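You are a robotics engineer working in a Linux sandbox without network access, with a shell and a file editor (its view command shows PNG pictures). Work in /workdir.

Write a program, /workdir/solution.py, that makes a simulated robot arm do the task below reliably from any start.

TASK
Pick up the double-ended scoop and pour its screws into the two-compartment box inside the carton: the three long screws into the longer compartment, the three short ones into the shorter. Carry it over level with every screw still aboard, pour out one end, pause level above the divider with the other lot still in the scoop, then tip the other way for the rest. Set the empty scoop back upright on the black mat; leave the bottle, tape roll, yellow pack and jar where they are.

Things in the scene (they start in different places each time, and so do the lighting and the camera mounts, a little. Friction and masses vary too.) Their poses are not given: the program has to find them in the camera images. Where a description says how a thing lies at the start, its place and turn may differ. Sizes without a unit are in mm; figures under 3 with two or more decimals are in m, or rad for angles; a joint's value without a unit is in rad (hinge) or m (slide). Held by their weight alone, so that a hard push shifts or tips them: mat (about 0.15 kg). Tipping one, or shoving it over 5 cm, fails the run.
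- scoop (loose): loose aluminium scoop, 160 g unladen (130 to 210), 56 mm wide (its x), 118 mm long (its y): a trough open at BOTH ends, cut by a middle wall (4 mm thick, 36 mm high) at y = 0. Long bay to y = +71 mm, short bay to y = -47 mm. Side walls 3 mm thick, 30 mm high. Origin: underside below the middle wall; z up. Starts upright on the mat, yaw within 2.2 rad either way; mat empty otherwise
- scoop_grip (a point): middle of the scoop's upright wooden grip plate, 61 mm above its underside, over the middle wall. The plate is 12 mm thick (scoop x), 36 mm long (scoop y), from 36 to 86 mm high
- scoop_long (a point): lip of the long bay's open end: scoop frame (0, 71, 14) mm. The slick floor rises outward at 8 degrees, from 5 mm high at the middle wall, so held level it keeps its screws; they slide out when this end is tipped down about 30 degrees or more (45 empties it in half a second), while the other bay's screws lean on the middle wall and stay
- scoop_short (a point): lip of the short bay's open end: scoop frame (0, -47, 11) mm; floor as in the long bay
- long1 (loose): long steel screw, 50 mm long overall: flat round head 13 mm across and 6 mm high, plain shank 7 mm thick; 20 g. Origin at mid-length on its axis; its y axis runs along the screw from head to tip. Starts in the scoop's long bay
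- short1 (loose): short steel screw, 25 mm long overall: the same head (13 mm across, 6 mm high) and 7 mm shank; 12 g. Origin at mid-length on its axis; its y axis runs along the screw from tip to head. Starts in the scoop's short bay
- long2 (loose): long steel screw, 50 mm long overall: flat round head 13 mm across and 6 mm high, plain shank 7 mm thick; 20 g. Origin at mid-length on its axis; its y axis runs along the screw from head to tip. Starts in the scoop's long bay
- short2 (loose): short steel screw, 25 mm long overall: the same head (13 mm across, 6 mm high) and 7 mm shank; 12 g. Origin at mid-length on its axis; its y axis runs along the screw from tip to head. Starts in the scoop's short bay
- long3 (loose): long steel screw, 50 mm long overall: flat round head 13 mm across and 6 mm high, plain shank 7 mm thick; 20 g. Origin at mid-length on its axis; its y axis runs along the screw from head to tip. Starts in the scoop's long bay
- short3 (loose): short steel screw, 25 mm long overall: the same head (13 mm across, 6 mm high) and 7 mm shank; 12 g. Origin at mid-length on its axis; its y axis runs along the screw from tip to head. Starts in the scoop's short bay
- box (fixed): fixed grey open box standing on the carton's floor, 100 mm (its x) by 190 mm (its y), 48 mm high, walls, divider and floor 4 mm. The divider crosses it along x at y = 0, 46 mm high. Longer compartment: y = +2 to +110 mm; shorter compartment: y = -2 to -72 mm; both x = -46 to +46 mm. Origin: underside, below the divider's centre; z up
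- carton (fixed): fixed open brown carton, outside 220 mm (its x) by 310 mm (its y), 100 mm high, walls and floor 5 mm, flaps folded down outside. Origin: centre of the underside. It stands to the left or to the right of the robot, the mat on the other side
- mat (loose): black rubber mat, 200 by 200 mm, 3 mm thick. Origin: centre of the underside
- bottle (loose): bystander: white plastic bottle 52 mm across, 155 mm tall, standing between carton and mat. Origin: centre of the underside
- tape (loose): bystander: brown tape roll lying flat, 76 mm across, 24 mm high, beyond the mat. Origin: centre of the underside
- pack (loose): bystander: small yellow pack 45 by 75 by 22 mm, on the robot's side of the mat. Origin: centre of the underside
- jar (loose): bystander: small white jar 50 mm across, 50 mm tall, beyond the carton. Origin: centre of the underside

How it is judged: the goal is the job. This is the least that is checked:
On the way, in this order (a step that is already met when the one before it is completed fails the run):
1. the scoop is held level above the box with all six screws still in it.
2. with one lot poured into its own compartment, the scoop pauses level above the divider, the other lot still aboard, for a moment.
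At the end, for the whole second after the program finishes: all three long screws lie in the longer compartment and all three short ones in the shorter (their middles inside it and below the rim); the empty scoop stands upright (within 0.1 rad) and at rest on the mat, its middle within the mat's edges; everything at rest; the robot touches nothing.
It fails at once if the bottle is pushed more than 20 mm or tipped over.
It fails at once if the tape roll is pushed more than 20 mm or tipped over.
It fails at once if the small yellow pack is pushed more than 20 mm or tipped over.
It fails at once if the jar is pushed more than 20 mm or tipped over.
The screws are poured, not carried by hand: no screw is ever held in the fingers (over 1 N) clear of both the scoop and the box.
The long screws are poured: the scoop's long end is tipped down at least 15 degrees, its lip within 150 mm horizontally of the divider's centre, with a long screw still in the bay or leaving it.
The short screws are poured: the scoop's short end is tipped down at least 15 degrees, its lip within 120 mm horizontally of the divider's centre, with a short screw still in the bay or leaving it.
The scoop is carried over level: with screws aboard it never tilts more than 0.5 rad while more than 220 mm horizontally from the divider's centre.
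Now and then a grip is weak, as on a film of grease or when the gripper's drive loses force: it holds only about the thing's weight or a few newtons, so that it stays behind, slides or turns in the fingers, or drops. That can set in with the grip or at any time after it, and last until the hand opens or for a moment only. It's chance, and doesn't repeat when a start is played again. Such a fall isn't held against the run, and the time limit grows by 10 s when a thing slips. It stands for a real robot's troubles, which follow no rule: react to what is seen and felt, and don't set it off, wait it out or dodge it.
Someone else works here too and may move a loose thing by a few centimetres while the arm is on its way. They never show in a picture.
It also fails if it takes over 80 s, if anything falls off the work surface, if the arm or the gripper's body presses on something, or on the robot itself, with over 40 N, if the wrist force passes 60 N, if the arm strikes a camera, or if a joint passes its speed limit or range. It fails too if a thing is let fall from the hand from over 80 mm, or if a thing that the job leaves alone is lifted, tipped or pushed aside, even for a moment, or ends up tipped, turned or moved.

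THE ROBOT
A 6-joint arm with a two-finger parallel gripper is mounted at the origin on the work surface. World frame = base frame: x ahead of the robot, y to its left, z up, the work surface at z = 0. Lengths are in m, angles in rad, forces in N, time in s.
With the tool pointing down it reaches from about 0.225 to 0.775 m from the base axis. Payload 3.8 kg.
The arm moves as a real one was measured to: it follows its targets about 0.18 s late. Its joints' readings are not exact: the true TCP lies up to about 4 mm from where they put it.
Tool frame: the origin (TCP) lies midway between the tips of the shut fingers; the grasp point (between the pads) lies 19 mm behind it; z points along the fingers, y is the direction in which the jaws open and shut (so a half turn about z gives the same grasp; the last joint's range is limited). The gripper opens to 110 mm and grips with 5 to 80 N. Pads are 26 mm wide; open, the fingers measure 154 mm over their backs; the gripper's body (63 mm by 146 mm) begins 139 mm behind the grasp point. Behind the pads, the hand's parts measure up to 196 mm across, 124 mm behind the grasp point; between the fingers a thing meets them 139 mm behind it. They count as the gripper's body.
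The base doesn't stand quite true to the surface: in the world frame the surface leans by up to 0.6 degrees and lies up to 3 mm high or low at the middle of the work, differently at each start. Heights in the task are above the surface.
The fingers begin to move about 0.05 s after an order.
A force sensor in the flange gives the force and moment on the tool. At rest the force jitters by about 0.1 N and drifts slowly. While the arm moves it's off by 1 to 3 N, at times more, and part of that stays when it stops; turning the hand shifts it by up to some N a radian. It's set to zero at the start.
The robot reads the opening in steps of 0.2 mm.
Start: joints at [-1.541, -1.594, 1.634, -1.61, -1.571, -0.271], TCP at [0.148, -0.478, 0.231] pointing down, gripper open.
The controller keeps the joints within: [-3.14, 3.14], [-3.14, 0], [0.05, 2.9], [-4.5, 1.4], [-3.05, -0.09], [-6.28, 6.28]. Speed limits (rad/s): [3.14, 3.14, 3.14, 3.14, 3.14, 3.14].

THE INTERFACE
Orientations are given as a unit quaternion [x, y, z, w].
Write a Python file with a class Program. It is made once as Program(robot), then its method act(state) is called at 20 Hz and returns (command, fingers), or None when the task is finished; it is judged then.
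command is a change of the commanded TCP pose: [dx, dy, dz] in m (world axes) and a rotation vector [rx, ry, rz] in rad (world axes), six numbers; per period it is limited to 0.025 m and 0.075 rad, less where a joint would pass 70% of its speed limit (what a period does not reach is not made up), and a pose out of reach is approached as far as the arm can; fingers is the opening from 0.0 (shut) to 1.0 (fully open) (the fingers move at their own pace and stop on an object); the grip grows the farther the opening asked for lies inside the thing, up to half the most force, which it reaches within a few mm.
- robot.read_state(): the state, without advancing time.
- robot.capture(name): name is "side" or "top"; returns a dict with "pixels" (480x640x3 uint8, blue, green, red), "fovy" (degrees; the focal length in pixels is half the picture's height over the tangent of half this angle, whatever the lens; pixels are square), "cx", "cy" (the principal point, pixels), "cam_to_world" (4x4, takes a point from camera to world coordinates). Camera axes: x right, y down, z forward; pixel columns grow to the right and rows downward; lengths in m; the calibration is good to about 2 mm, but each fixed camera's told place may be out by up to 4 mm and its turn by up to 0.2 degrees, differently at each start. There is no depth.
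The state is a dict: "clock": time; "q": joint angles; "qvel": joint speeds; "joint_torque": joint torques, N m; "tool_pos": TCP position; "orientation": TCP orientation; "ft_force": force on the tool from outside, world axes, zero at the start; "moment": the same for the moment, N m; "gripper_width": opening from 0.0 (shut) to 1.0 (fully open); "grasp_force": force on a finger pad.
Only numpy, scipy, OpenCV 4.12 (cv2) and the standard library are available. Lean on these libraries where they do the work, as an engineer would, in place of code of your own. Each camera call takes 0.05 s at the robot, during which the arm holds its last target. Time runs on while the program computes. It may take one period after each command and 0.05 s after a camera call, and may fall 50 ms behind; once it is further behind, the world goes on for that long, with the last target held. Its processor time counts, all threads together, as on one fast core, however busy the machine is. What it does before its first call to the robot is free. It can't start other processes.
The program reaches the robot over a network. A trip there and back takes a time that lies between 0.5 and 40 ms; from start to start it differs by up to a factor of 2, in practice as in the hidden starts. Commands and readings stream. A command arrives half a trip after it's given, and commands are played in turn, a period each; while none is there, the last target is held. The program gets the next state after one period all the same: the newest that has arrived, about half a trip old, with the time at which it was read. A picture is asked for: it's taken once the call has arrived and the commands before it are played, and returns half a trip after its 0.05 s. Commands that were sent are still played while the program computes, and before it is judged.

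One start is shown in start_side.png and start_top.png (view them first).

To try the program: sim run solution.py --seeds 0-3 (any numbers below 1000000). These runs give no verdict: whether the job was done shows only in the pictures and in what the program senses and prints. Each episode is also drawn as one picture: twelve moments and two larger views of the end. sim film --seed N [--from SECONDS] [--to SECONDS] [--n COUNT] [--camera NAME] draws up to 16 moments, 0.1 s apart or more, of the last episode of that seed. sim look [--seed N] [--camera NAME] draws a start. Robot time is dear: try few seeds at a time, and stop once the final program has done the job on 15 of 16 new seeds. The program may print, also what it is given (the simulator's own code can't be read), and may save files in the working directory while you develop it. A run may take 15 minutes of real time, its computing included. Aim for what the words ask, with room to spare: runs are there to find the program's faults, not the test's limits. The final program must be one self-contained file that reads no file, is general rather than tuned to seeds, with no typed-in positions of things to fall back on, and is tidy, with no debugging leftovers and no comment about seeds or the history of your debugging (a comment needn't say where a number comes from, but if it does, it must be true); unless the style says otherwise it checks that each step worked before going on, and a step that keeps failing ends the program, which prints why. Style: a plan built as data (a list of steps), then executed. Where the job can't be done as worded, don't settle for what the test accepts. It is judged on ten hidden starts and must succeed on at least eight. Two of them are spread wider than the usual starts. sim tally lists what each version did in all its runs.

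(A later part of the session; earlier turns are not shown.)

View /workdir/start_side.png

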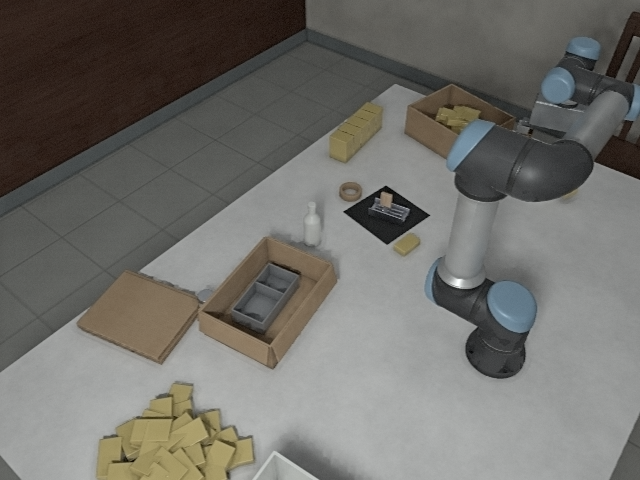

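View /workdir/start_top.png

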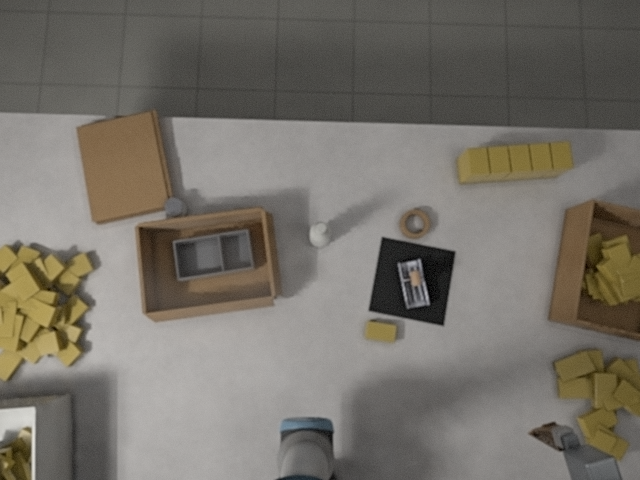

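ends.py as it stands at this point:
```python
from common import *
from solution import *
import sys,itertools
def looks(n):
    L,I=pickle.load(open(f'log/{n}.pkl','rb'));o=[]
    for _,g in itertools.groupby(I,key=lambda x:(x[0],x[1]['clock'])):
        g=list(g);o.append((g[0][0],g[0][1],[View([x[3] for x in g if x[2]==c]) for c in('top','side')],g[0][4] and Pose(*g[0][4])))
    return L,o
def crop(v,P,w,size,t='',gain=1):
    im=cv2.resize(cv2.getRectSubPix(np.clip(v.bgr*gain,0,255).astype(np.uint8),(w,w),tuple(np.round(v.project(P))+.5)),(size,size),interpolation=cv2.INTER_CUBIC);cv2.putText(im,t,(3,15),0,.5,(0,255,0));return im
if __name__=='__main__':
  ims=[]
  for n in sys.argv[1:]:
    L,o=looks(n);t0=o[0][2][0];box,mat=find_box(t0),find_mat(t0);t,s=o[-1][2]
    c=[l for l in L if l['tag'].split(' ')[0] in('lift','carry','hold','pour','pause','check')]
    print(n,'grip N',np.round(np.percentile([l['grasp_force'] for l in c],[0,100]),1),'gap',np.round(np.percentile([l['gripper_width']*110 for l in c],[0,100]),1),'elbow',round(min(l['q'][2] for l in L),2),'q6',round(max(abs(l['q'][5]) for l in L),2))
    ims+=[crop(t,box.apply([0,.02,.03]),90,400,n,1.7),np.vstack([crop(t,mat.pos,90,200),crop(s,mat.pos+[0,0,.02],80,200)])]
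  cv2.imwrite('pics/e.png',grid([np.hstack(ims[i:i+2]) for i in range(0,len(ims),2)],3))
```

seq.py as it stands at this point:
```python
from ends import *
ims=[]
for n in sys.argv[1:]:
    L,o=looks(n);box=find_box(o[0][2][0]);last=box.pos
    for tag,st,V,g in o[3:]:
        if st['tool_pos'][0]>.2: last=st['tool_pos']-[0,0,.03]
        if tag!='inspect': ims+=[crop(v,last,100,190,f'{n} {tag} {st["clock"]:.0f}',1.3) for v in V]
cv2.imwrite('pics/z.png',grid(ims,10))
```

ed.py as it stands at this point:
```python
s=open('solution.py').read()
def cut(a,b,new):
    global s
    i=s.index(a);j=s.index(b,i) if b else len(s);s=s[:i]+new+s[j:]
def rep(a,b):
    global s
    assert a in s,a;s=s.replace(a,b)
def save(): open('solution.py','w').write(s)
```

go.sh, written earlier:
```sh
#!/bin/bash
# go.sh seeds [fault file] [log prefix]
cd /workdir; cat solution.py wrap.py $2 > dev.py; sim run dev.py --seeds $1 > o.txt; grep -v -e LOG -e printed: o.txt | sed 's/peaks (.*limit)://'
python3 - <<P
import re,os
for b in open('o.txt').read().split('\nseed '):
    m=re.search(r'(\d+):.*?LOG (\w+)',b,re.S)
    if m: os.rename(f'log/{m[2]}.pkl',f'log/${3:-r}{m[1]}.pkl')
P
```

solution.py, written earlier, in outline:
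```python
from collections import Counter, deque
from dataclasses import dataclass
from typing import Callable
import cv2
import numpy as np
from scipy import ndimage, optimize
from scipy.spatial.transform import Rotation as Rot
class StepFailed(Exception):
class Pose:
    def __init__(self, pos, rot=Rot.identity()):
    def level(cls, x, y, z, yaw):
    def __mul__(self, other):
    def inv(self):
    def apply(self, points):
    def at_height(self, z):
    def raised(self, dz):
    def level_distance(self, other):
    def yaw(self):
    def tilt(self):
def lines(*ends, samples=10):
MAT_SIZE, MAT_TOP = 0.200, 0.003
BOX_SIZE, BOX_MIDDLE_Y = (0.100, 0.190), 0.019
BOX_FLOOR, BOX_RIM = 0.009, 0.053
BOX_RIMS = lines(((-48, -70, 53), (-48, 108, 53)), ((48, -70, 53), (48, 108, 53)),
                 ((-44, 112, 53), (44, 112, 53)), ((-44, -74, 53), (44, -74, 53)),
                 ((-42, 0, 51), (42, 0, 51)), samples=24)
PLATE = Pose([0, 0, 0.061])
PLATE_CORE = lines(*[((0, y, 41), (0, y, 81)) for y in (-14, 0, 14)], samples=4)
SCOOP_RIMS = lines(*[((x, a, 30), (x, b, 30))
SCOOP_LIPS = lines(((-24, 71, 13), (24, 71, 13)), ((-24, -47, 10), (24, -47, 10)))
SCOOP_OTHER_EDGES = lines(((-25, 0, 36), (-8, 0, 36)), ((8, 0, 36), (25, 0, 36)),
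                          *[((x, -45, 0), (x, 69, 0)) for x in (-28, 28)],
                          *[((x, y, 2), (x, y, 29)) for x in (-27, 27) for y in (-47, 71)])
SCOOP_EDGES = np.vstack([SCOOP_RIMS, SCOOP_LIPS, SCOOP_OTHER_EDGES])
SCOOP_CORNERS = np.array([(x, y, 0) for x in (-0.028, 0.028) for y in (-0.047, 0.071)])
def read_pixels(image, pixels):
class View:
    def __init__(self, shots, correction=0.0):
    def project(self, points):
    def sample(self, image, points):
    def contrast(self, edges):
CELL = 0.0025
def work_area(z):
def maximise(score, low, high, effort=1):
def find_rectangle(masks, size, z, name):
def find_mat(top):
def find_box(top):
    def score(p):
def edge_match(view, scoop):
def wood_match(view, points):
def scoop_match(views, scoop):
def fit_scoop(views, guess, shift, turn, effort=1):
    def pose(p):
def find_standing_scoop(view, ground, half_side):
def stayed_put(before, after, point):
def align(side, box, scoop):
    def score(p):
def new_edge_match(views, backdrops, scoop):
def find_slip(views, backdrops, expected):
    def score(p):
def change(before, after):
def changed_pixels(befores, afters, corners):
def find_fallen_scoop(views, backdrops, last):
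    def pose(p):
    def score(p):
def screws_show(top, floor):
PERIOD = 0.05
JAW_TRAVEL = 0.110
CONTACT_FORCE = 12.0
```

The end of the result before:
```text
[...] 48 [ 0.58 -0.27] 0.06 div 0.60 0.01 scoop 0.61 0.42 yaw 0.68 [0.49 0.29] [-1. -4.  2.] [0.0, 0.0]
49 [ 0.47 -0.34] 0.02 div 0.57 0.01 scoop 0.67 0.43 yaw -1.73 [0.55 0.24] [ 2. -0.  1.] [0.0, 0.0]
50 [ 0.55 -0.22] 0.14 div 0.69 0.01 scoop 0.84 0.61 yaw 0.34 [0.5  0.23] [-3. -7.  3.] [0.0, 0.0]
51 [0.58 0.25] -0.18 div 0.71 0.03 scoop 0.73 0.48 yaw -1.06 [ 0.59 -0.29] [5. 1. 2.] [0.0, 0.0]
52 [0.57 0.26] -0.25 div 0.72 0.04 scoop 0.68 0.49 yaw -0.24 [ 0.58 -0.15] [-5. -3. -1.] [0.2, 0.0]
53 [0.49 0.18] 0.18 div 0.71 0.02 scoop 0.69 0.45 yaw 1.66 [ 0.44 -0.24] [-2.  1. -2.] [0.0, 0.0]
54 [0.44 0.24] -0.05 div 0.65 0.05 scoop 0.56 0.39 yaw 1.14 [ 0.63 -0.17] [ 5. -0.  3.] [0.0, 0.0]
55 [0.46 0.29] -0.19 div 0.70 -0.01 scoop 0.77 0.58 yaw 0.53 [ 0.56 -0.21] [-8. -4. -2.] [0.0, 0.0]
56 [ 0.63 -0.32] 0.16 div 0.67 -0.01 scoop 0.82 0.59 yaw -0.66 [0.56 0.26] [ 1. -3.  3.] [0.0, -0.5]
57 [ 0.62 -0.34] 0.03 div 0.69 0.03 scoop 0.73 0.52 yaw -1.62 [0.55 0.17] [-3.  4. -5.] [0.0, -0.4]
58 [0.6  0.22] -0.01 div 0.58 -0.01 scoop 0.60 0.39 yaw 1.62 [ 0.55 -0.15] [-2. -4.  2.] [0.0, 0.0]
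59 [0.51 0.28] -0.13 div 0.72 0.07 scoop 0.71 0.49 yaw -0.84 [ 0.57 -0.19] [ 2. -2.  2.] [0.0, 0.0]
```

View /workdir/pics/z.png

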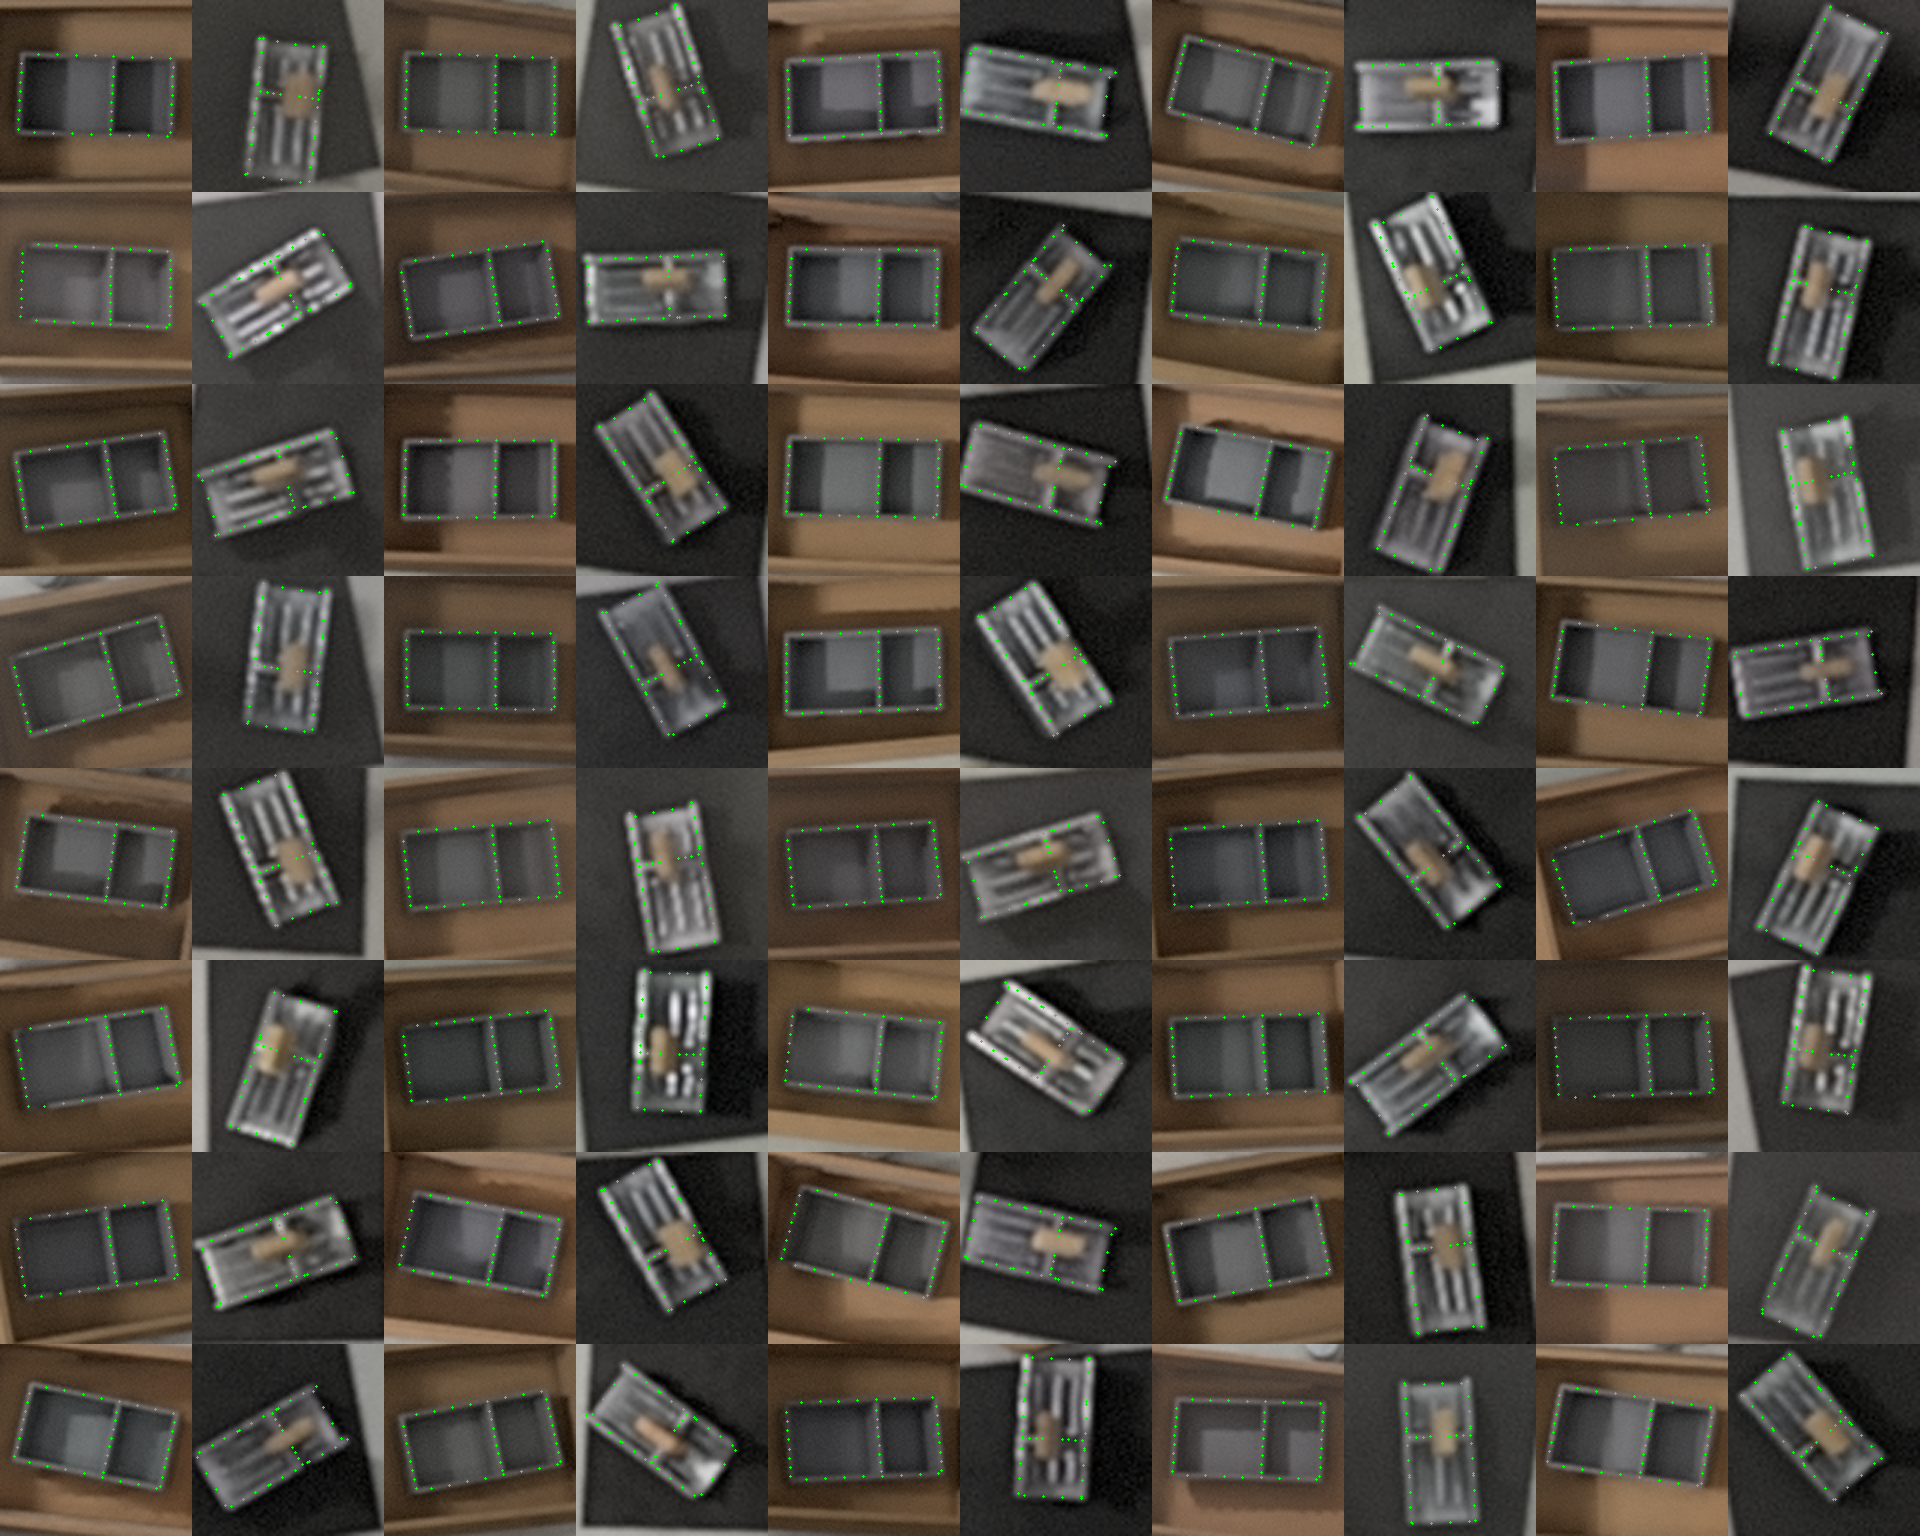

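```bash
cd /workdir; ./go.sh 2,44,52,56; python3 ends.py r2 r44 r52 r56
```

View /workdir/pics/e.png

```text
seed 2: ran (43.95 s, 0.48 s of it while the program computed)
   {'wrist_N': 8.54, 'joint_speed': 0.32}
    Screws show in the long compartment.
    Screws show in the short compartment.
    Finished: the scoop stands empty on the mat.
seed 44: ran (44.44 s, 1.43 s of it while the program computed)
   {'wrist_N': 8.26, 'joint_speed': 0.4}
    Screws show in the long compartment.
    Screws show in the short compartment.
    Finished: the scoop stands empty on the mat.
seed 52: ran (42.32 s, 1.27 s of it while the program computed)
   {'wrist_N': 7.38, 'joint_speed': 0.34}
    Screws show in the long compartment.
    Screws show in the short compartment.
    Finished: the scoop stands empty on the mat.
seed 56: ran (45.63 s, 1.33 s of it while the program computed)
   {'wrist_N': 5.95, 'joint_speed': 0.39}
    Screws show in the long compartment.
    Screws show in the short compartment.
    Finished: the scoop stands empty on the mat.
seed 2 drawn, picture: /workdir/pics/film_84_2.png
seed 44 drawn, picture: /workdir/pics/film_84_44.png
seed 52 drawn, picture: /workdir/pics/film_84_52.png
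seed 56 drawn, picture: /workdir/pics/film_84_56.png
4 run
r2 grip N [40. 40.] gap [10. 10.] elbow 0.74 q6 1.83
r44 grip N [12.4 40. ] gap [ 9.8 11.4] elbow 0.51 q6 1.51
r52 grip N [40. 40.] gap [10. 10.] elbow 0.65 q6 1.87
r56 grip N [40. 40.] gap [10. 10.] elbow 0.71 q6 2.51
```

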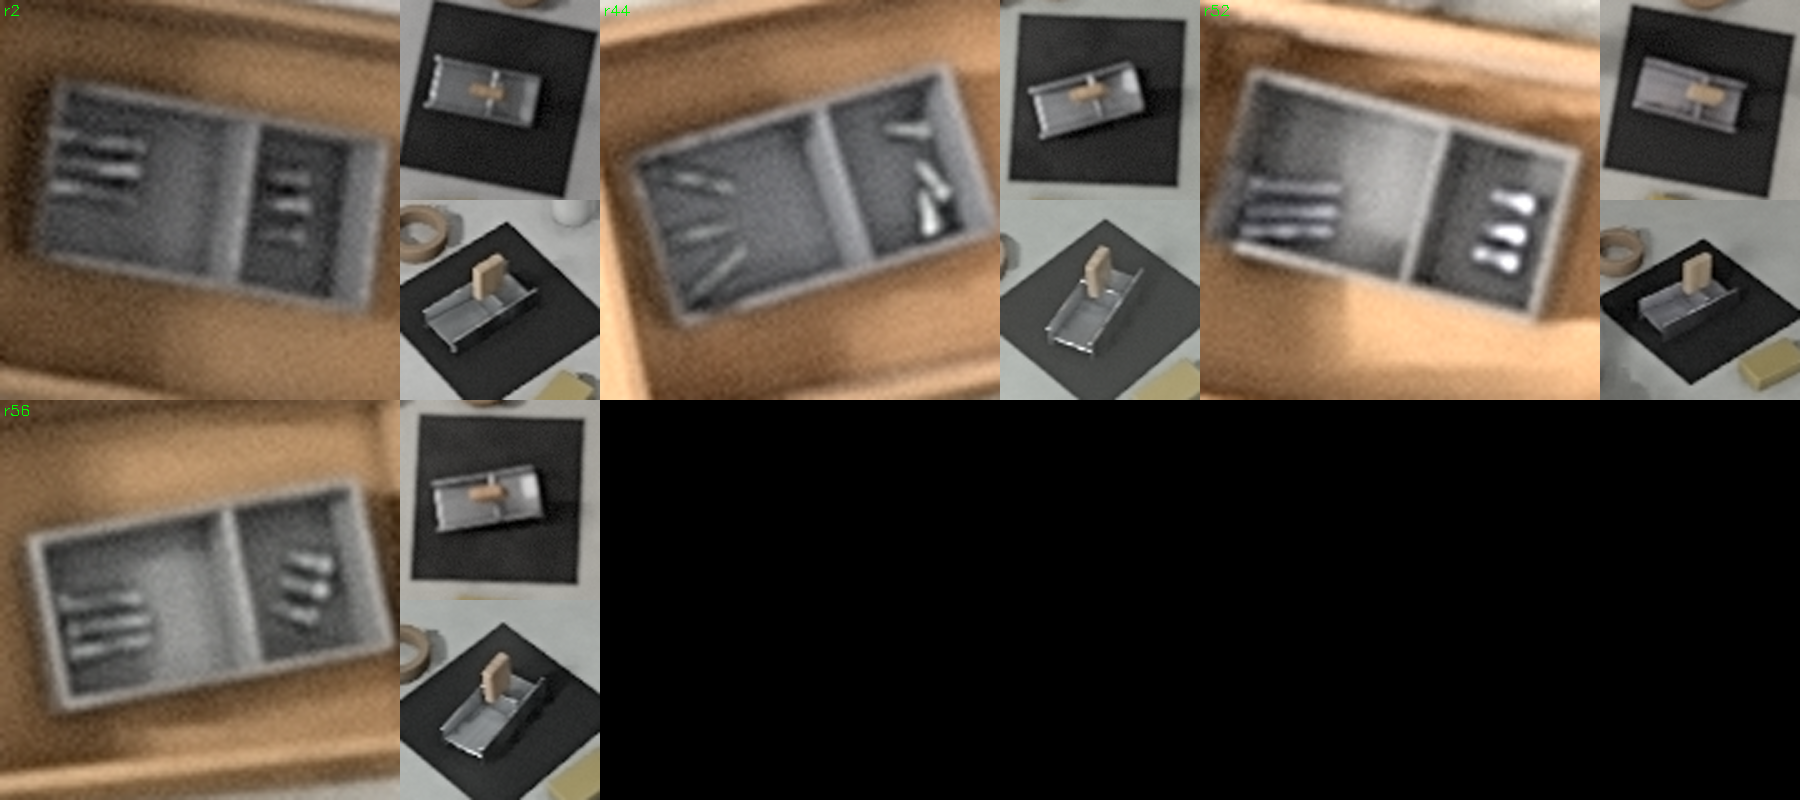

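```bash
cd /workdir; python3 - <<'E'
import pickle
L,I=pickle.load(open('log/r44.pkl','rb'))
w=[l for l in L if l['c'] is not None and l['c'][1]==0 and l['grasp_force']<38]
print(len(w))
for l in w[:14]+w[-3:]: print(l['tag'],round(l['clock'],2),round(l['grasp_force'],1),round(l['gripper_width']*110,1))
E
python3 seq.py r44; awk 'length>100{print FILENAME": "FNR": "length}' solution.py; sed -n '/--- the arm/,$p' solution.py
```

View /workdir/pics/z.png

```text
1
carry to the box 12.11 12.4 11.4
carry to the box 12.11 12.4 11.4
solution.py: 311: 101
solution.py: 368: 102
solution.py: 685: 101
solution.py: 738: 101
# ---------------------------------------------------------------- the arm

PERIOD = 0.05
JAW_TRAVEL = 0.110
CONTACT_FORCE = 12.0
SHOULDER_HEIGHT, UPPER_ARM, FOREARM = 0.163, 0.425, 0.392
WRIST_OFFSET, WRIST_LINK, WRIST_TO_TCP = 0.134, 0.100, 0.3413


def elbow_angle(tcp):
    """How far the elbow is bent at a TCP pose; zero at full stretch and beyond."""
    pointing = tcp.rot.apply([0, 0, 1])
    wrist = tcp.pos - WRIST_TO_TCP * pointing - [0, 0, SHOULDER_HEIGHT]
    base = np.arctan2(wrist[1], wrist[0]) - np.arcsin(min(WRIST_OFFSET / np.hypot(*wrist[:2]), 1))
    sideways = np.array([-np.sin(base), np.cos(base), 0])
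    link = np.cross(pointing, sideways)
    span = wrist - WRIST_OFFSET * sideways - WRIST_LINK * link / np.linalg.norm(link)
    cosine = (span @ span - UPPER_ARM**2 - FOREARM**2) / (2 * UPPER_ARM * FOREARM)
    return np.arccos(np.clip(cosine, -1, 1))


def arm_hides(q, eye, point):
    """Whether the upper arm or the elbow is in the way of a look at a scoop-sized thing."""
    ahead, sideways, up = Rot.from_euler("z", q[0]).as_matrix().T
    upper_arm = UPPER_ARM * (np.cos(q[1]) * ahead - np.sin(q[1]) * up)
    axis = SHOULDER_HEIGHT * up + WRIST_OFFSET * sideways + np.outer(np.linspace(0, 1, 15), upper_arm)
    sight = (point - eye) / np.linalg.norm(point - eye)
    return np.linalg.norm(np.cross(axis - eye, sight), axis=1).min() < 0.11


def arc(start, end):
    """The path from pose to pose that goes around the base, as a function of 0..1."""
    a, b = (np.array([np.hypot(x, y), np.arctan2(y, x), z]) for x, y, z in (start.pos, end.pos))
    turn = (end.rot * start.rot.inv()).as_rotvec()

    def path(u):
        radius, bearing, z = a + u * (b - a)
        return Pose([radius * np.cos(bearing), radius * np.sin(bearing), z],
                    Rot.from_rotvec(u * turn) * start.rot)

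    return path


def ease(u):
    """Rise smoothly from 0 to 1 as u does."""
    return (1 - np.cos(np.pi * np.clip(u, 0, 1))) / 2


class Arm:
    """Motions, written as generators that yield one (command, fingers) per period."""

    def __init__(self, state):
        self.state = state
        self.target = self.pose
        self.opening = JAW_TRAVEL
        self.carrying = False

    @property
    def pose(self):
        return Pose(self.state["tool_pos"], Rot.from_quat(self.state["orientation"]))

    @property
    def force(self):
        return np.array(self.state["ft_force"])

    @property
    def gap(self):
        return self.state["gripper_width"] * JAW_TRAVEL

    @property
    def pinching(self):
        """Whether something as thick as the scoop's plate is between the fingers."""
        return 0.005 < self.gap < 0.015

    def command(self, pose):
        change = np.r_[pose.pos - self.target.pos, (pose.rot * self.target.rot.inv()).as_rotvec()]
        self.target = pose
        yield change, self.opening / JAW_TRAVEL
        if self.carrying and not self.pinching:
            self.carrying = False
            raise StepFailed("the scoop has left the fingers")

    def wait(self, seconds):
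        for _ in range(round(seconds / PERIOD)):
            yield from self.command(self.target)

    def follow(self, path, speed=0.45, turn_rate=1.2):
        """Ease along a path within the given limits, and back away from any contact."""
        acceleration = 0.9 if self.carrying else 1.8
        poses = [path(u) for u in ease(np.linspace(0, 1, 13))]
        shifts = [np.linalg.norm(b.pos - a.pos) for a, b in zip(poses, poses[1:])]
        turns = [(b.rot * a.rot.inv()).magnitude() for a, b in zip(poses, poses[1:])]
        seconds = max(len(shifts) * max(shifts) / speed, len(turns) * max(turns) / turn_rate,
                      np.pi * np.sqrt(sum(shifts) / 2 / acceleration), PERIOD)
        forces, trail = deque([self.force], maxlen=20), deque([self.target], maxlen=8)
        for u in ease(np.linspace(0, 1, int(np.ceil(seconds / PERIOD)) + 1)[1:]):
            yield from self.command(path(u))
            if np.linalg.norm(self.force - forces[0]) > CONTACT_FORCE:
                for pose in reversed(trail):
                    yield from self.command(pose)
                raise StepFailed("the hand met something")
            forces.append(self.force)
            trail.append(self.target)

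    def move(self, pose, **limits):
        yield from self.follow(arc(self.target, pose), **limits)

    def halt(self):
        """Come to rest and take the pose reached as the target."""
        yield from self.wait(0.5)
        if np.linalg.norm(self.pose.pos - self.target.pos) > 0.003 \
                or (self.pose.rot * self.target.rot.inv()).magnitude() > 0.02:
            self.target = self.pose

    def reach(self, pose, **limits):
        """Move to a pose, stop, and check that it is reached."""
        for _ in range(2):
            yield from self.move(pose, **limits)
            commanded = self.target
            yield from self.halt()
            if self.target is commanded:
                return
        raise StepFailed("the arm did not reach its target")

    def touch_down(self, expected_z):
        """Sink until the load is borne from below, or well past the height where it must be."""
        forces = deque([self.force[2]], maxlen=12)
        while self.force[2] - np.median(forces) < 5.0 and self.target.pos[2] > expected_z - 0.008:
            forces.append(self.force[2])
            speed = 0.010 if self.target.pos[2] > expected_z + 0.002 else 0.003
            yield from self.command(self.target.raised(-speed * PERIOD))
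        yield from self.command(self.target.at_height(self.pose.pos[2] + 0.0003))
        yield from self.wait(0.2)

    def set_jaws(self, opening, seconds):
        for asked in np.linspace(self.gap, opening, round(seconds / PERIOD)):
            self.opening = asked
            yield from self.command(self.target)
        yield from self.wait(0.25)


# ---------------------------------------------------------------- the steps

@dataclass(frozen=True)
class Lot:
    """Three screws, their bay in the scoop and their compartment in the box."""
    name: str
    side: int       # sign of y, both in the scoop and in the box
    lip: tuple      # in the scoop's frame
    depth: float    # of the compartment, from the divider's centre to its end wall
    lead: float     # the lip stays this far short of the compartment's middle

    @property
    def bay(self):
        """Rows of points across the place where the screws lie in the scoop."""
        rows = self.side * np.linspace(0.010, abs(self.lip[1]) - 0.021, 8)
        return np.array([np.linspace((-0.019, y, 0.012), (0.019, y, 0.012), 17) for y in rows])

    @property
    def compartment(self):
        """Corners of the space where the screws come to lie in the box."""
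        return np.array([(x, self.side * y, z) for x in (-0.046, 0.046)
                         for y in (0.010, self.depth) for z in (BOX_FLOOR, BOX_FLOOR + 0.011)])


LONG = Lot("long", +1, (0, 0.071, 0.014), 0.110, 0.023)
SHORT = Lot("short", -1, (0, -0.047, 0.011), 0.072, 0.013)

# The TCP in the scoop's frame, either way round: jaws across the plate, tips above the middle wall.
GRIPS = [Pose([0, 0, 0.047], Rot.from_euler("xz", [180, turn], degrees=True)) for turn in (90, -90)]
FIRM_GRIP = 20.0
JAWS_OPEN = 0.052
TRAVEL_HEIGHT = 0.255     # of the TCP; the scoop then clears the bottle
HOVER = 0.110             # of the TCP above its grip, leaving the plate in the side camera's view
LEVEL_HEIGHT = 0.090      # of the scoop's underside while it is held level above the box
SLIP_SAG = 0.040          # how much lower a slipped scoop may hang
POUR_HEIGHT = BOX_RIM + 0.008
POUR_TILT = np.radians(55)
LEAST_ELBOW_ANGLE = 0.5
LOT_PIXELS = 50           # a lot that comes or goes changes at least this many pixels


def lowest_point(scoop):
    return scoop.apply(SCOOP_CORNERS)[:, 2].min()


def pouring_pose(lot, swing, u):
    """The scoop in the box's frame, from level above the divider (u = 0) to fully tipped (u = 1).

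    The lip is in place, and the swing about the vertical done, before the screws begin to slide.
    """
    tilt = u * POUR_TILT
    aimed = ease(tilt / 0.5)
    rot = Rot.from_euler("xz", [-lot.side * tilt, aimed * swing])
    aim = np.array([lot.lead * np.sin(swing), lot.depth / 2 - lot.lead * np.cos(swing), 0])
    lip = (1 - aimed) * np.array(lot.lip) + aimed * lot.side * aim
    lowest = LEVEL_HEIGHT + (POUR_HEIGHT - LEVEL_HEIGHT) * ease(tilt / 0.7)
    scoop = Pose(lip - rot.apply(lot.lip), rot)
    return scoop.raised(lowest - lowest_point(scoop))


class Job:
    """What is known of the scene, and the actions that the plan's steps are made of."""

    def __init__(self, robot):
        self.robot = robot
        self.arm = Arm(robot.read_state())
        self.home = self.arm.pose
        self.box = self.mat = self.scoop = None
        self.side_correction = 0.0
        self.first_views = None     # the scene before anything was touched
        self.survey_views = None    # the scene at the latest survey
        self.laden_views = None     # the scoop on its first arrival above the box
        self.unmoved = False        # two surveys running found the scoop at the same place
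        self.grip = None            # the TCP in the scoop's frame
        self.last_held = None       # the scoop's pose when a step failed with it in the hand
        self.poured = set()

    # -- helpers

    def look(self):
        """Views from the top and the side camera."""
        return [View([self.robot.capture(name) for _ in range(2)], correction)
                for name, correction in (("top", 0.0), ("side", self.side_correction))]

    @property
    def held(self):
        """Where the scoop is if it sits in the hand as gripped."""
        return self.arm.pose * self.grip.inv()

    def check_seat(self, backdrops=(None, None)):
        """Fail if the scoop has slipped, noting its turn so that it is taken back level."""
        views = self.look()
        if arm_hides(self.arm.state["q"], views[1].origin, self.held.pos):
            return    # the top camera alone cannot tell
        turn = find_slip(views, backdrops, self.held)
        if turn is not None:
            self.grip = Pose(PLATE.pos, Rot.from_euler("x", -turn)) * PLATE.inv() * self.grip
            raise StepFailed("the scoop has slipped in the fingers")

    def travel(self, pose, height=TRAVEL_HEIGHT):
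        """Go to a TCP pose: directly if it is close by, else over the top of everything."""
        if pose.level_distance(self.arm.target) > 0.1:
            yield from self.arm.move(self.arm.target.at_height(height))
            yield from self.arm.move(pose.at_height(height))
        yield from self.arm.reach(pose)

    def find_scoop(self, views):
        """The scoop's pose on the mat or, failing that, where it fell."""
        match, scoop = find_standing_scoop(views[0], self.mat, MAT_SIZE / 2)
        if match > 0.35:
            return scoop
        if self.last_held:
            match, fallen = find_fallen_scoop(views, self.first_views, self.last_held)
            if match > 0.4:
                if fallen.tilt < 0.25 and fallen.pos[2] < 0.02:
                    return find_standing_scoop(views[0], fallen.at_height(0), 0.03)[1] or fallen
                return fallen
        raise StepFailed("the scoop is not to be seen where it could be gripped")

    def wrist_winding(self, grip):
        """How far the last joint is wound up, at the scoop and at the box, with that grip."""
        q = self.arm.state["q"]
        at_scoop = q[5] - q[0] - ((self.scoop * grip).rot * self.arm.pose.rot.inv()).as_rotvec()[2]
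        at_box = at_scoop - (self.box.rot * self.scoop.rot.inv()).as_rotvec()[2]
        return max(abs(at_scoop), abs(at_box))

    def release(self, expected_z):
        """Lower the scoop until it stands, and let go."""
        self.arm.carrying = False
        yield from self.arm.touch_down(expected_z)
        yield from self.arm.set_jaws(JAWS_OPEN, 0.5)
        if self.arm.pinching:
            raise StepFailed("the fingers did not open")

    # -- actions

    def survey(self):
        """Find the box, the mat and the scoop; the arm must be parked."""
        yield from self.arm.wait(PERIOD)
        self.survey_views = top, side = self.look()
        self.box = self.box or find_box(top)
        self.mat = find_mat(top)
        before, self.scoop = self.scoop, self.find_scoop(self.survey_views)
        self.unmoved = before is not None and before.level_distance(self.scoop) < 0.003
        if self.first_views is None:
            self.side_correction = align(side, self.box, self.scoop)
            side.origin += self.side_correction
            self.first_views = self.survey_views

    def approach(self):
        """Hover above the scoop and check that nobody has moved it meanwhile."""
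        self.grip = min(GRIPS, key=self.wrist_winding)
        self.arm.opening = JAWS_OPEN
        yield from self.travel(self.scoop * self.grip.raised(HOVER))
        plate = (self.scoop * PLATE).pos
        seen = any(stayed_put(*pair, plate) for pair in zip(self.survey_views, self.look()))
        if not seen and not self.unmoved:
            raise StepFailed("the scoop is not seen where it was")

    def grasp(self):
        yield from self.arm.move(self.scoop * self.grip.raised(0.05))
        yield from self.arm.reach(self.scoop * self.grip, speed=0.06)
        yield from self.arm.set_jaws(0.0, 0.8)
        if not self.arm.pinching or self.arm.state["grasp_force"] < FIRM_GRIP:
            yield from self.arm.set_jaws(JAWS_OPEN, 0.5)
            raise StepFailed("the fingers did not close firmly on the plate")
        self.arm.carrying = True

    def lift(self):
        """Lift the scoop clear of what it rests on and check that it came along."""
        if self.scoop.level_distance(self.box) < 0.15:
            # A scoop that leans on the divider is levelled as it rises, so as to keep its screws.
            leaning = self.scoop.tilt > 0.25 and self.scoop.level_distance(self.box) < 0.06
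            clear = 0.015 if leaning else LEVEL_HEIGHT - lowest_point(self.scoop)
            yield from self.arm.move(self.arm.target.raised(max(clear, 0.015)), speed=0.06)
            yield from self.arm.reach(self.box.raised(LEVEL_HEIGHT) * self.grip, speed=0.08)
        else:
            yield from self.arm.reach(self.arm.target.raised(0.025))
            self.check_seat()
        if self.arm.state["grasp_force"] < FIRM_GRIP:
            raise StepFailed("the grip has gone weak")

    def carry(self):
        yield from self.travel(self.box.raised(LEVEL_HEIGHT) * self.grip)
        self.laden_views = self.laden_views or self.look()
        self.check_seat(self.first_views)

    def pause(self):
        yield from self.arm.wait(0.8)

    def pour(self, lot):
        """Tip one end into its compartment and come back level, swinging aside if reach demands."""
        def tcp(swing, u):
            return self.box * pouring_pose(lot, swing, u) * self.grip

        swings = sorted(np.linspace(-1.2, 1.2, 25), key=abs)
        swing = next((s for s in swings if elbow_angle(tcp(s, 1)) > LEAST_ELBOW_ANGLE), None)
        if swing is None:
            raise StepFailed("the pour is out of reach")
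        yield from self.arm.follow(lambda u: tcp(swing, u), turn_rate=min(0.6 + abs(swing), 1.2))
        yield from self.arm.wait(0.9)
        yield from self.arm.follow(lambda u: tcp(swing, 1 - u), turn_rate=min(0.9 + abs(swing), 1.2))
        yield from self.arm.reach(tcp(swing, 0))
        self.check_seat(self.first_views)
        self.poured.add(lot)

    def check_gone(self, lot):
        """Check that bay and compartment no longer look as they did before the pour."""
        yield from self.arm.wait(PERIOD)
        places = np.vstack([*self.held.apply(lot.bay), self.box.apply(lot.compartment)])
        if changed_pixels(self.laden_views, self.look(), places) < LOT_PIXELS:
            self.poured.discard(lot)
            raise StepFailed(f"the {lot.name} screws did not leave the scoop")

    def set_down(self, sag=0.0):
        """Stand the scoop in the middle of the mat, allowing for it to hang that much lower."""
        place = Pose(self.mat.pos, self.box.rot) * self.grip
        yield from self.travel(place.raised(max(0.035, sag + 0.01)), TRAVEL_HEIGHT + sag)
        yield from self.release(place.pos[2])

    def free_hand(self):
        """Stop, and if the scoop is still in the hand, stand it on the mat."""
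        yield from self.arm.halt()
        if self.arm.opening > 0:
            return
        self.last_held = held = self.held
        if not self.arm.carrying:
            yield from self.arm.set_jaws(JAWS_OPEN, 0.5)
        elif held.level_distance(self.mat) < 0.1 and held.pos[2] < 0.06:
            yield from self.release(MAT_TOP + self.grip.pos[2])
        else:
            if held.level_distance(self.box) < 0.1:
                yield from self.arm.move(self.box.raised(LEVEL_HEIGHT + SLIP_SAG) * self.grip)
            yield from self.set_down(SLIP_SAG)

    def park(self):
        """Swing the arm back to where it started, out of the top camera's way."""
        yield from self.arm.move(self.arm.target.at_height(TRAVEL_HEIGHT))
        here, home = self.arm.target, self.home
        swing = np.arctan2(home.pos[1], home.pos[0]) - np.arctan2(here.pos[1], here.pos[0])
        upright = Rot.from_euler("z", here.yaw + swing - home.yaw) * home.rot
        yield from self.arm.reach(Pose(home.pos, upright))

    def inspect(self):
        """Check that the scoop stands empty on the mat, and say what shows in the box."""
        yield from self.survey()
        views = self.survey_views
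        left = {lot for lot in (LONG, SHORT) if screws_show(views[0], self.scoop.apply(lot.bay))}
        if left:
            self.poured -= left
            raise StepFailed("there are still screws in the scoop")
        if self.scoop.tilt > 0.05 or self.scoop.level_distance(self.mat) > 0.08:
            raise StepFailed("the scoop does not stand on the mat")
        for lot in (LONG, SHORT):
            if changed_pixels(self.first_views, views, self.box.apply(lot.compartment)) > LOT_PIXELS:
                print(f"Screws show in the {lot.name} compartment.")
            else:
                print(f"No screws show in the {lot.name} compartment: hidden by a wall, or spilt.")


# ---------------------------------------------------------------- the plan

@dataclass(frozen=True)
class Step:
    name: str
    action: Callable
    args: tuple = ()
    serves: tuple = ()    # the step is left out once all these lots are poured
    tries: int = 3


LATEST_RETRY = 62.0

RECOVERY = [
    Step("free the hand", Job.free_hand),
    Step("clear the view", Job.park),
]

PLAN = [
    Step("survey", Job.survey),
    Step("approach the scoop", Job.approach),
    Step("grasp the plate", Job.grasp),
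    Step("lift", Job.lift),
    Step("carry to the box", Job.carry, serves=(LONG, SHORT)),
    Step("hold level above the box", Job.pause, serves=(LONG,)),
    Step("pour the long screws", Job.pour, (LONG,), serves=(LONG,)),
    Step("check the long bay", Job.check_gone, (LONG,), serves=(SHORT,), tries=2),
    Step("pause level above the divider", Job.pause, serves=(SHORT,)),
    Step("pour the short screws", Job.pour, (SHORT,), serves=(SHORT,)),
    Step("set the scoop on the mat", Job.set_down),
    Step("withdraw", Job.park),
    Step("inspect", Job.inspect, tries=2),
]


class Program:
    def __init__(self, robot):
        self.job = Job(robot)
        self.commands = self.execute()

    def act(self, state):
        self.job.arm.state = state
        return next(self.commands, None)

    def execute(self):
        steps, failures = deque(PLAN), Counter()
        while steps:
            step = steps.popleft()
            if step.serves and self.job.poured.issuperset(step.serves):
                continue
            try:
                yield from step.action(self.job, *step.args)
            except StepFailed as why:
                failures[step] += 1
                clock = self.job.arm.state["clock"]
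                print(f"Step '{step.name}' failed at {clock:.1f} s: {why}.")
                if failures[step] == step.tries:
                    print(f"Giving up: it has failed {step.tries} times.")
                    return
                if clock > LATEST_RETRY:
                    print("Giving up: there is no time left for another try.")
                    return
                steps = deque(RECOVERY + PLAN)
        print("Finished: the scoop stands empty on the mat.")
```

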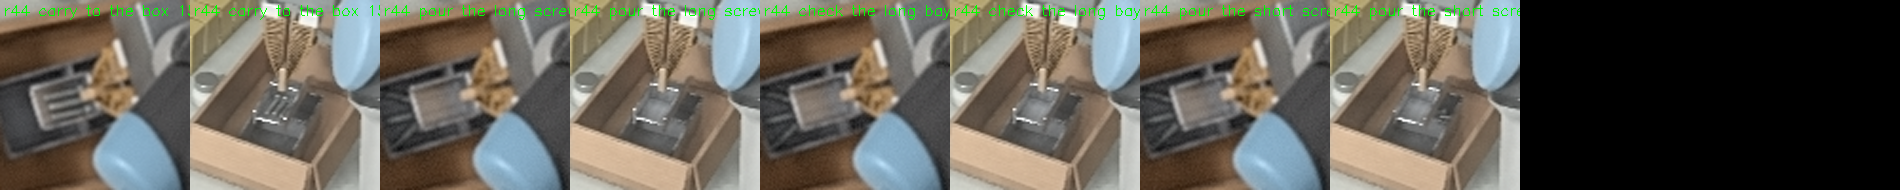

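```bash
cd /workdir; python3 - <<'E'
from ed import *
rep('''        yield from self.arm.follow(lambda u: tcp(swing, u), turn_rate=min(0.6 + abs(swing), 1.2))
''','''        rate_out, rate_back = np.minimum(np.array([0.6, 0.9]) + abs(swing), 1.2)
        yield from self.arm.follow(lambda u: tcp(swing, u), turn_rate=rate_out)
''')
rep('turn_rate=min(0.9 + abs(swing), 1.2))','turn_rate=rate_back)')
rep('''    axis = SHOULDER_HEIGHT * up + WRIST_OFFSET * sideways + np.outer(np.linspace(0, 1, 15), upper_arm)
''','''    shoulder = SHOULDER_HEIGHT * up + WRIST_OFFSET * sideways
    axis = np.linspace(shoulder, shoulder + upper_arm, 15)
''')
cut('    def halt','    def touch_down','''    def halt(self):
        """Come to rest and tell whether the target is reached; if not, stay where the arm is."""
        yield from self.wait(0.5)
        error = self.target.inv() * self.pose
        reached = np.linalg.norm(error.pos) < 0.003 and error.rot.magnitude() < 0.02
        if not reached:
            self.target = self.pose
        return reached

    def reach(self, pose, **limits):
        """Move to a pose, stop, and check that it is reached."""
        for _ in range(2):
            yield from self.move(pose, **limits)
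            if (yield from self.halt()):
                return
        raise StepFailed("the arm did not reach its target")

''')
rep('LATEST_RETRY = 62.0','LATEST_RETRY = 62.0       # on the clock; a later one could not end in time')
save()
E
python3 - <<'E'
from solution import *
import itertools
R=[]
for x,y,yaw in itertools.product((.38,.5,.62,.7),(-.42,-.33,-.2,.2,.3,.38),(-.4,0,.4)):
    if np.hypot(x,y)>.76: continue
    b=Pose.level(x,y,0,yaw)
    for l in(LONG,SHORT):
        s=next((s for s in sorted(np.linspace(-1.2,1.2,25),key=abs) if elbow_angle(b*pouring_pose(l,s,1)*GRIPS[0])>.5),None)
        if s is None: print('none',x,y,yaw);continue
        P=[pouring_pose(l,s,u) for u in np.linspace(0,1,21)];pts=np.vstack([p.apply(SCOOP_EDGES).reshape(-1,3) for p in P])
        R.append((abs(s),min(elbow_angle(b*p*GRIPS[0]) for p in P),abs(pts[pts[:,2]<.106,0]).max(),elbow_angle((b*GRIPS[0]).at_height(TRAVEL_HEIGHT))))
print('swing, elbow, lateral extent below carton rim, elbow at travel height');print(np.min(R,0),np.max(R,0))
E
cat > fin.py <<'E'
from ends import *
import glob
ims=[];c=dict(load(0)['top'][0])
for n in sys.argv[1:]:
    im=cv2.imread(max(glob.glob(f'pics/film_*_{n}.png'),key=lambda f:int(f.split('_')[1])))
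    c['pixels']=cv2.resize(im[-450:,:600],(640,480),interpolation=cv2.INTER_CUBIC);v=View([c]);b=find_box(v)
    ims.append(np.hstack([crop(v,b.apply([0,.02,.03]),96,360,n,1.7),cv2.resize(im[-450:,:600][130:370,100:500],(600,360),interpolation=cv2.INTER_CUBIC)]))
cv2.imwrite('pics/e.png',grid(ims,2))
E
sim run solution.py --seeds 100-107 | grep -v -e drawn -e printed | sed 's/peaks (.*limit)://'; python3 fin.py {100..107}
```

View /workdir/pics/e.png

```text
swing, elbow, lateral extent below carton rim, elbow at travel height
[0.         0.51733991 0.028      0.68066429] [1.         2.00451287 0.09010703 1.72656112]
seed 100: ran (44.72 s, 1.27 s of it while the program computed)
   {'wrist_N': 12.71, 'joint_speed': 0.31}
    Screws show in the long compartment.
    Screws show in the short compartment.
    Finished: the scoop stands empty on the mat.
seed 101: ran (42.11 s, 1.52 s of it while the program computed)
   {'wrist_N': 7.2, 'joint_speed': 0.32}
    Screws show in the long compartment.
    Screws show in the short compartment.
    Finished: the scoop stands empty on the mat.
seed 102: ran (44.77 s, 1.42 s of it while the program computed)
   {'wrist_N': 7.6, 'joint_speed': 0.35}
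    Screws show in the long compartment.
    Screws show in the short compartment.
    Finished: the scoop stands empty on the mat.
seed 103: ran (53.28 s, 1.42 s of it while the program computed)
   {'wrist_N': 5.12, 'joint_speed': 0.31}
    Step 'grasp the plate' failed at 8.6 s: the fingers did not close firmly on the plate.
    Screws show in the long compartment.
    Screws show in the short compartment.
    Finished: the scoop stands empty on the mat.
seed 104: ran (44.0 s, 1.36 s of it while the program computed)
   {'wrist_N': 5.94, 'joint_speed': 0.35}
    Screws show in the long compartment.
    Screws show in the short compartment.
    Finished: the scoop stands empty on the mat.
seed 105: ran (44.76 s, 1.35 s of it while the program computed)
   {'wrist_N': 7.35, 'joint_speed': 0.31}
    Screws show in the long compartment.
    Screws show in the short compartment.
    Finished: the scoop stands empty on the mat.
seed 106: ran (41.18 s, 1.26 s of it while the program computed)
   {'wrist_N': 7.1, 'joint_speed': 0.42}
    Screws show in the long compartment.
    Screws show in the short compartment.
    Finished: the scoop stands empty on the mat.
seed 107: ran (43.45 s, 0.47 s of it while the program computed)
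   {'wrist_N': 7.4, 'joint_speed': 0.37}
    Screws show in the long compartment.
    Screws show in the short compartment.
    Finished: the scoop stands empty on the mat.
8 run
Traceback (most recent call last):
  File "/workdir/fin.py", line 6, in <module>
    c['pixels']=cv2.resize(im[-450:,:600],(640,480),interpolation=cv2.INTER_CUBIC);v=View([c]);b=find_box(v)
                                                                                                 ~~~~~~~~^^^
  File "/workdir/solution.py", line 195, in find_box
    raise StepFailed("the box's divider is not to be seen")
solution.StepFailed: the box's divider is not to be seen
```

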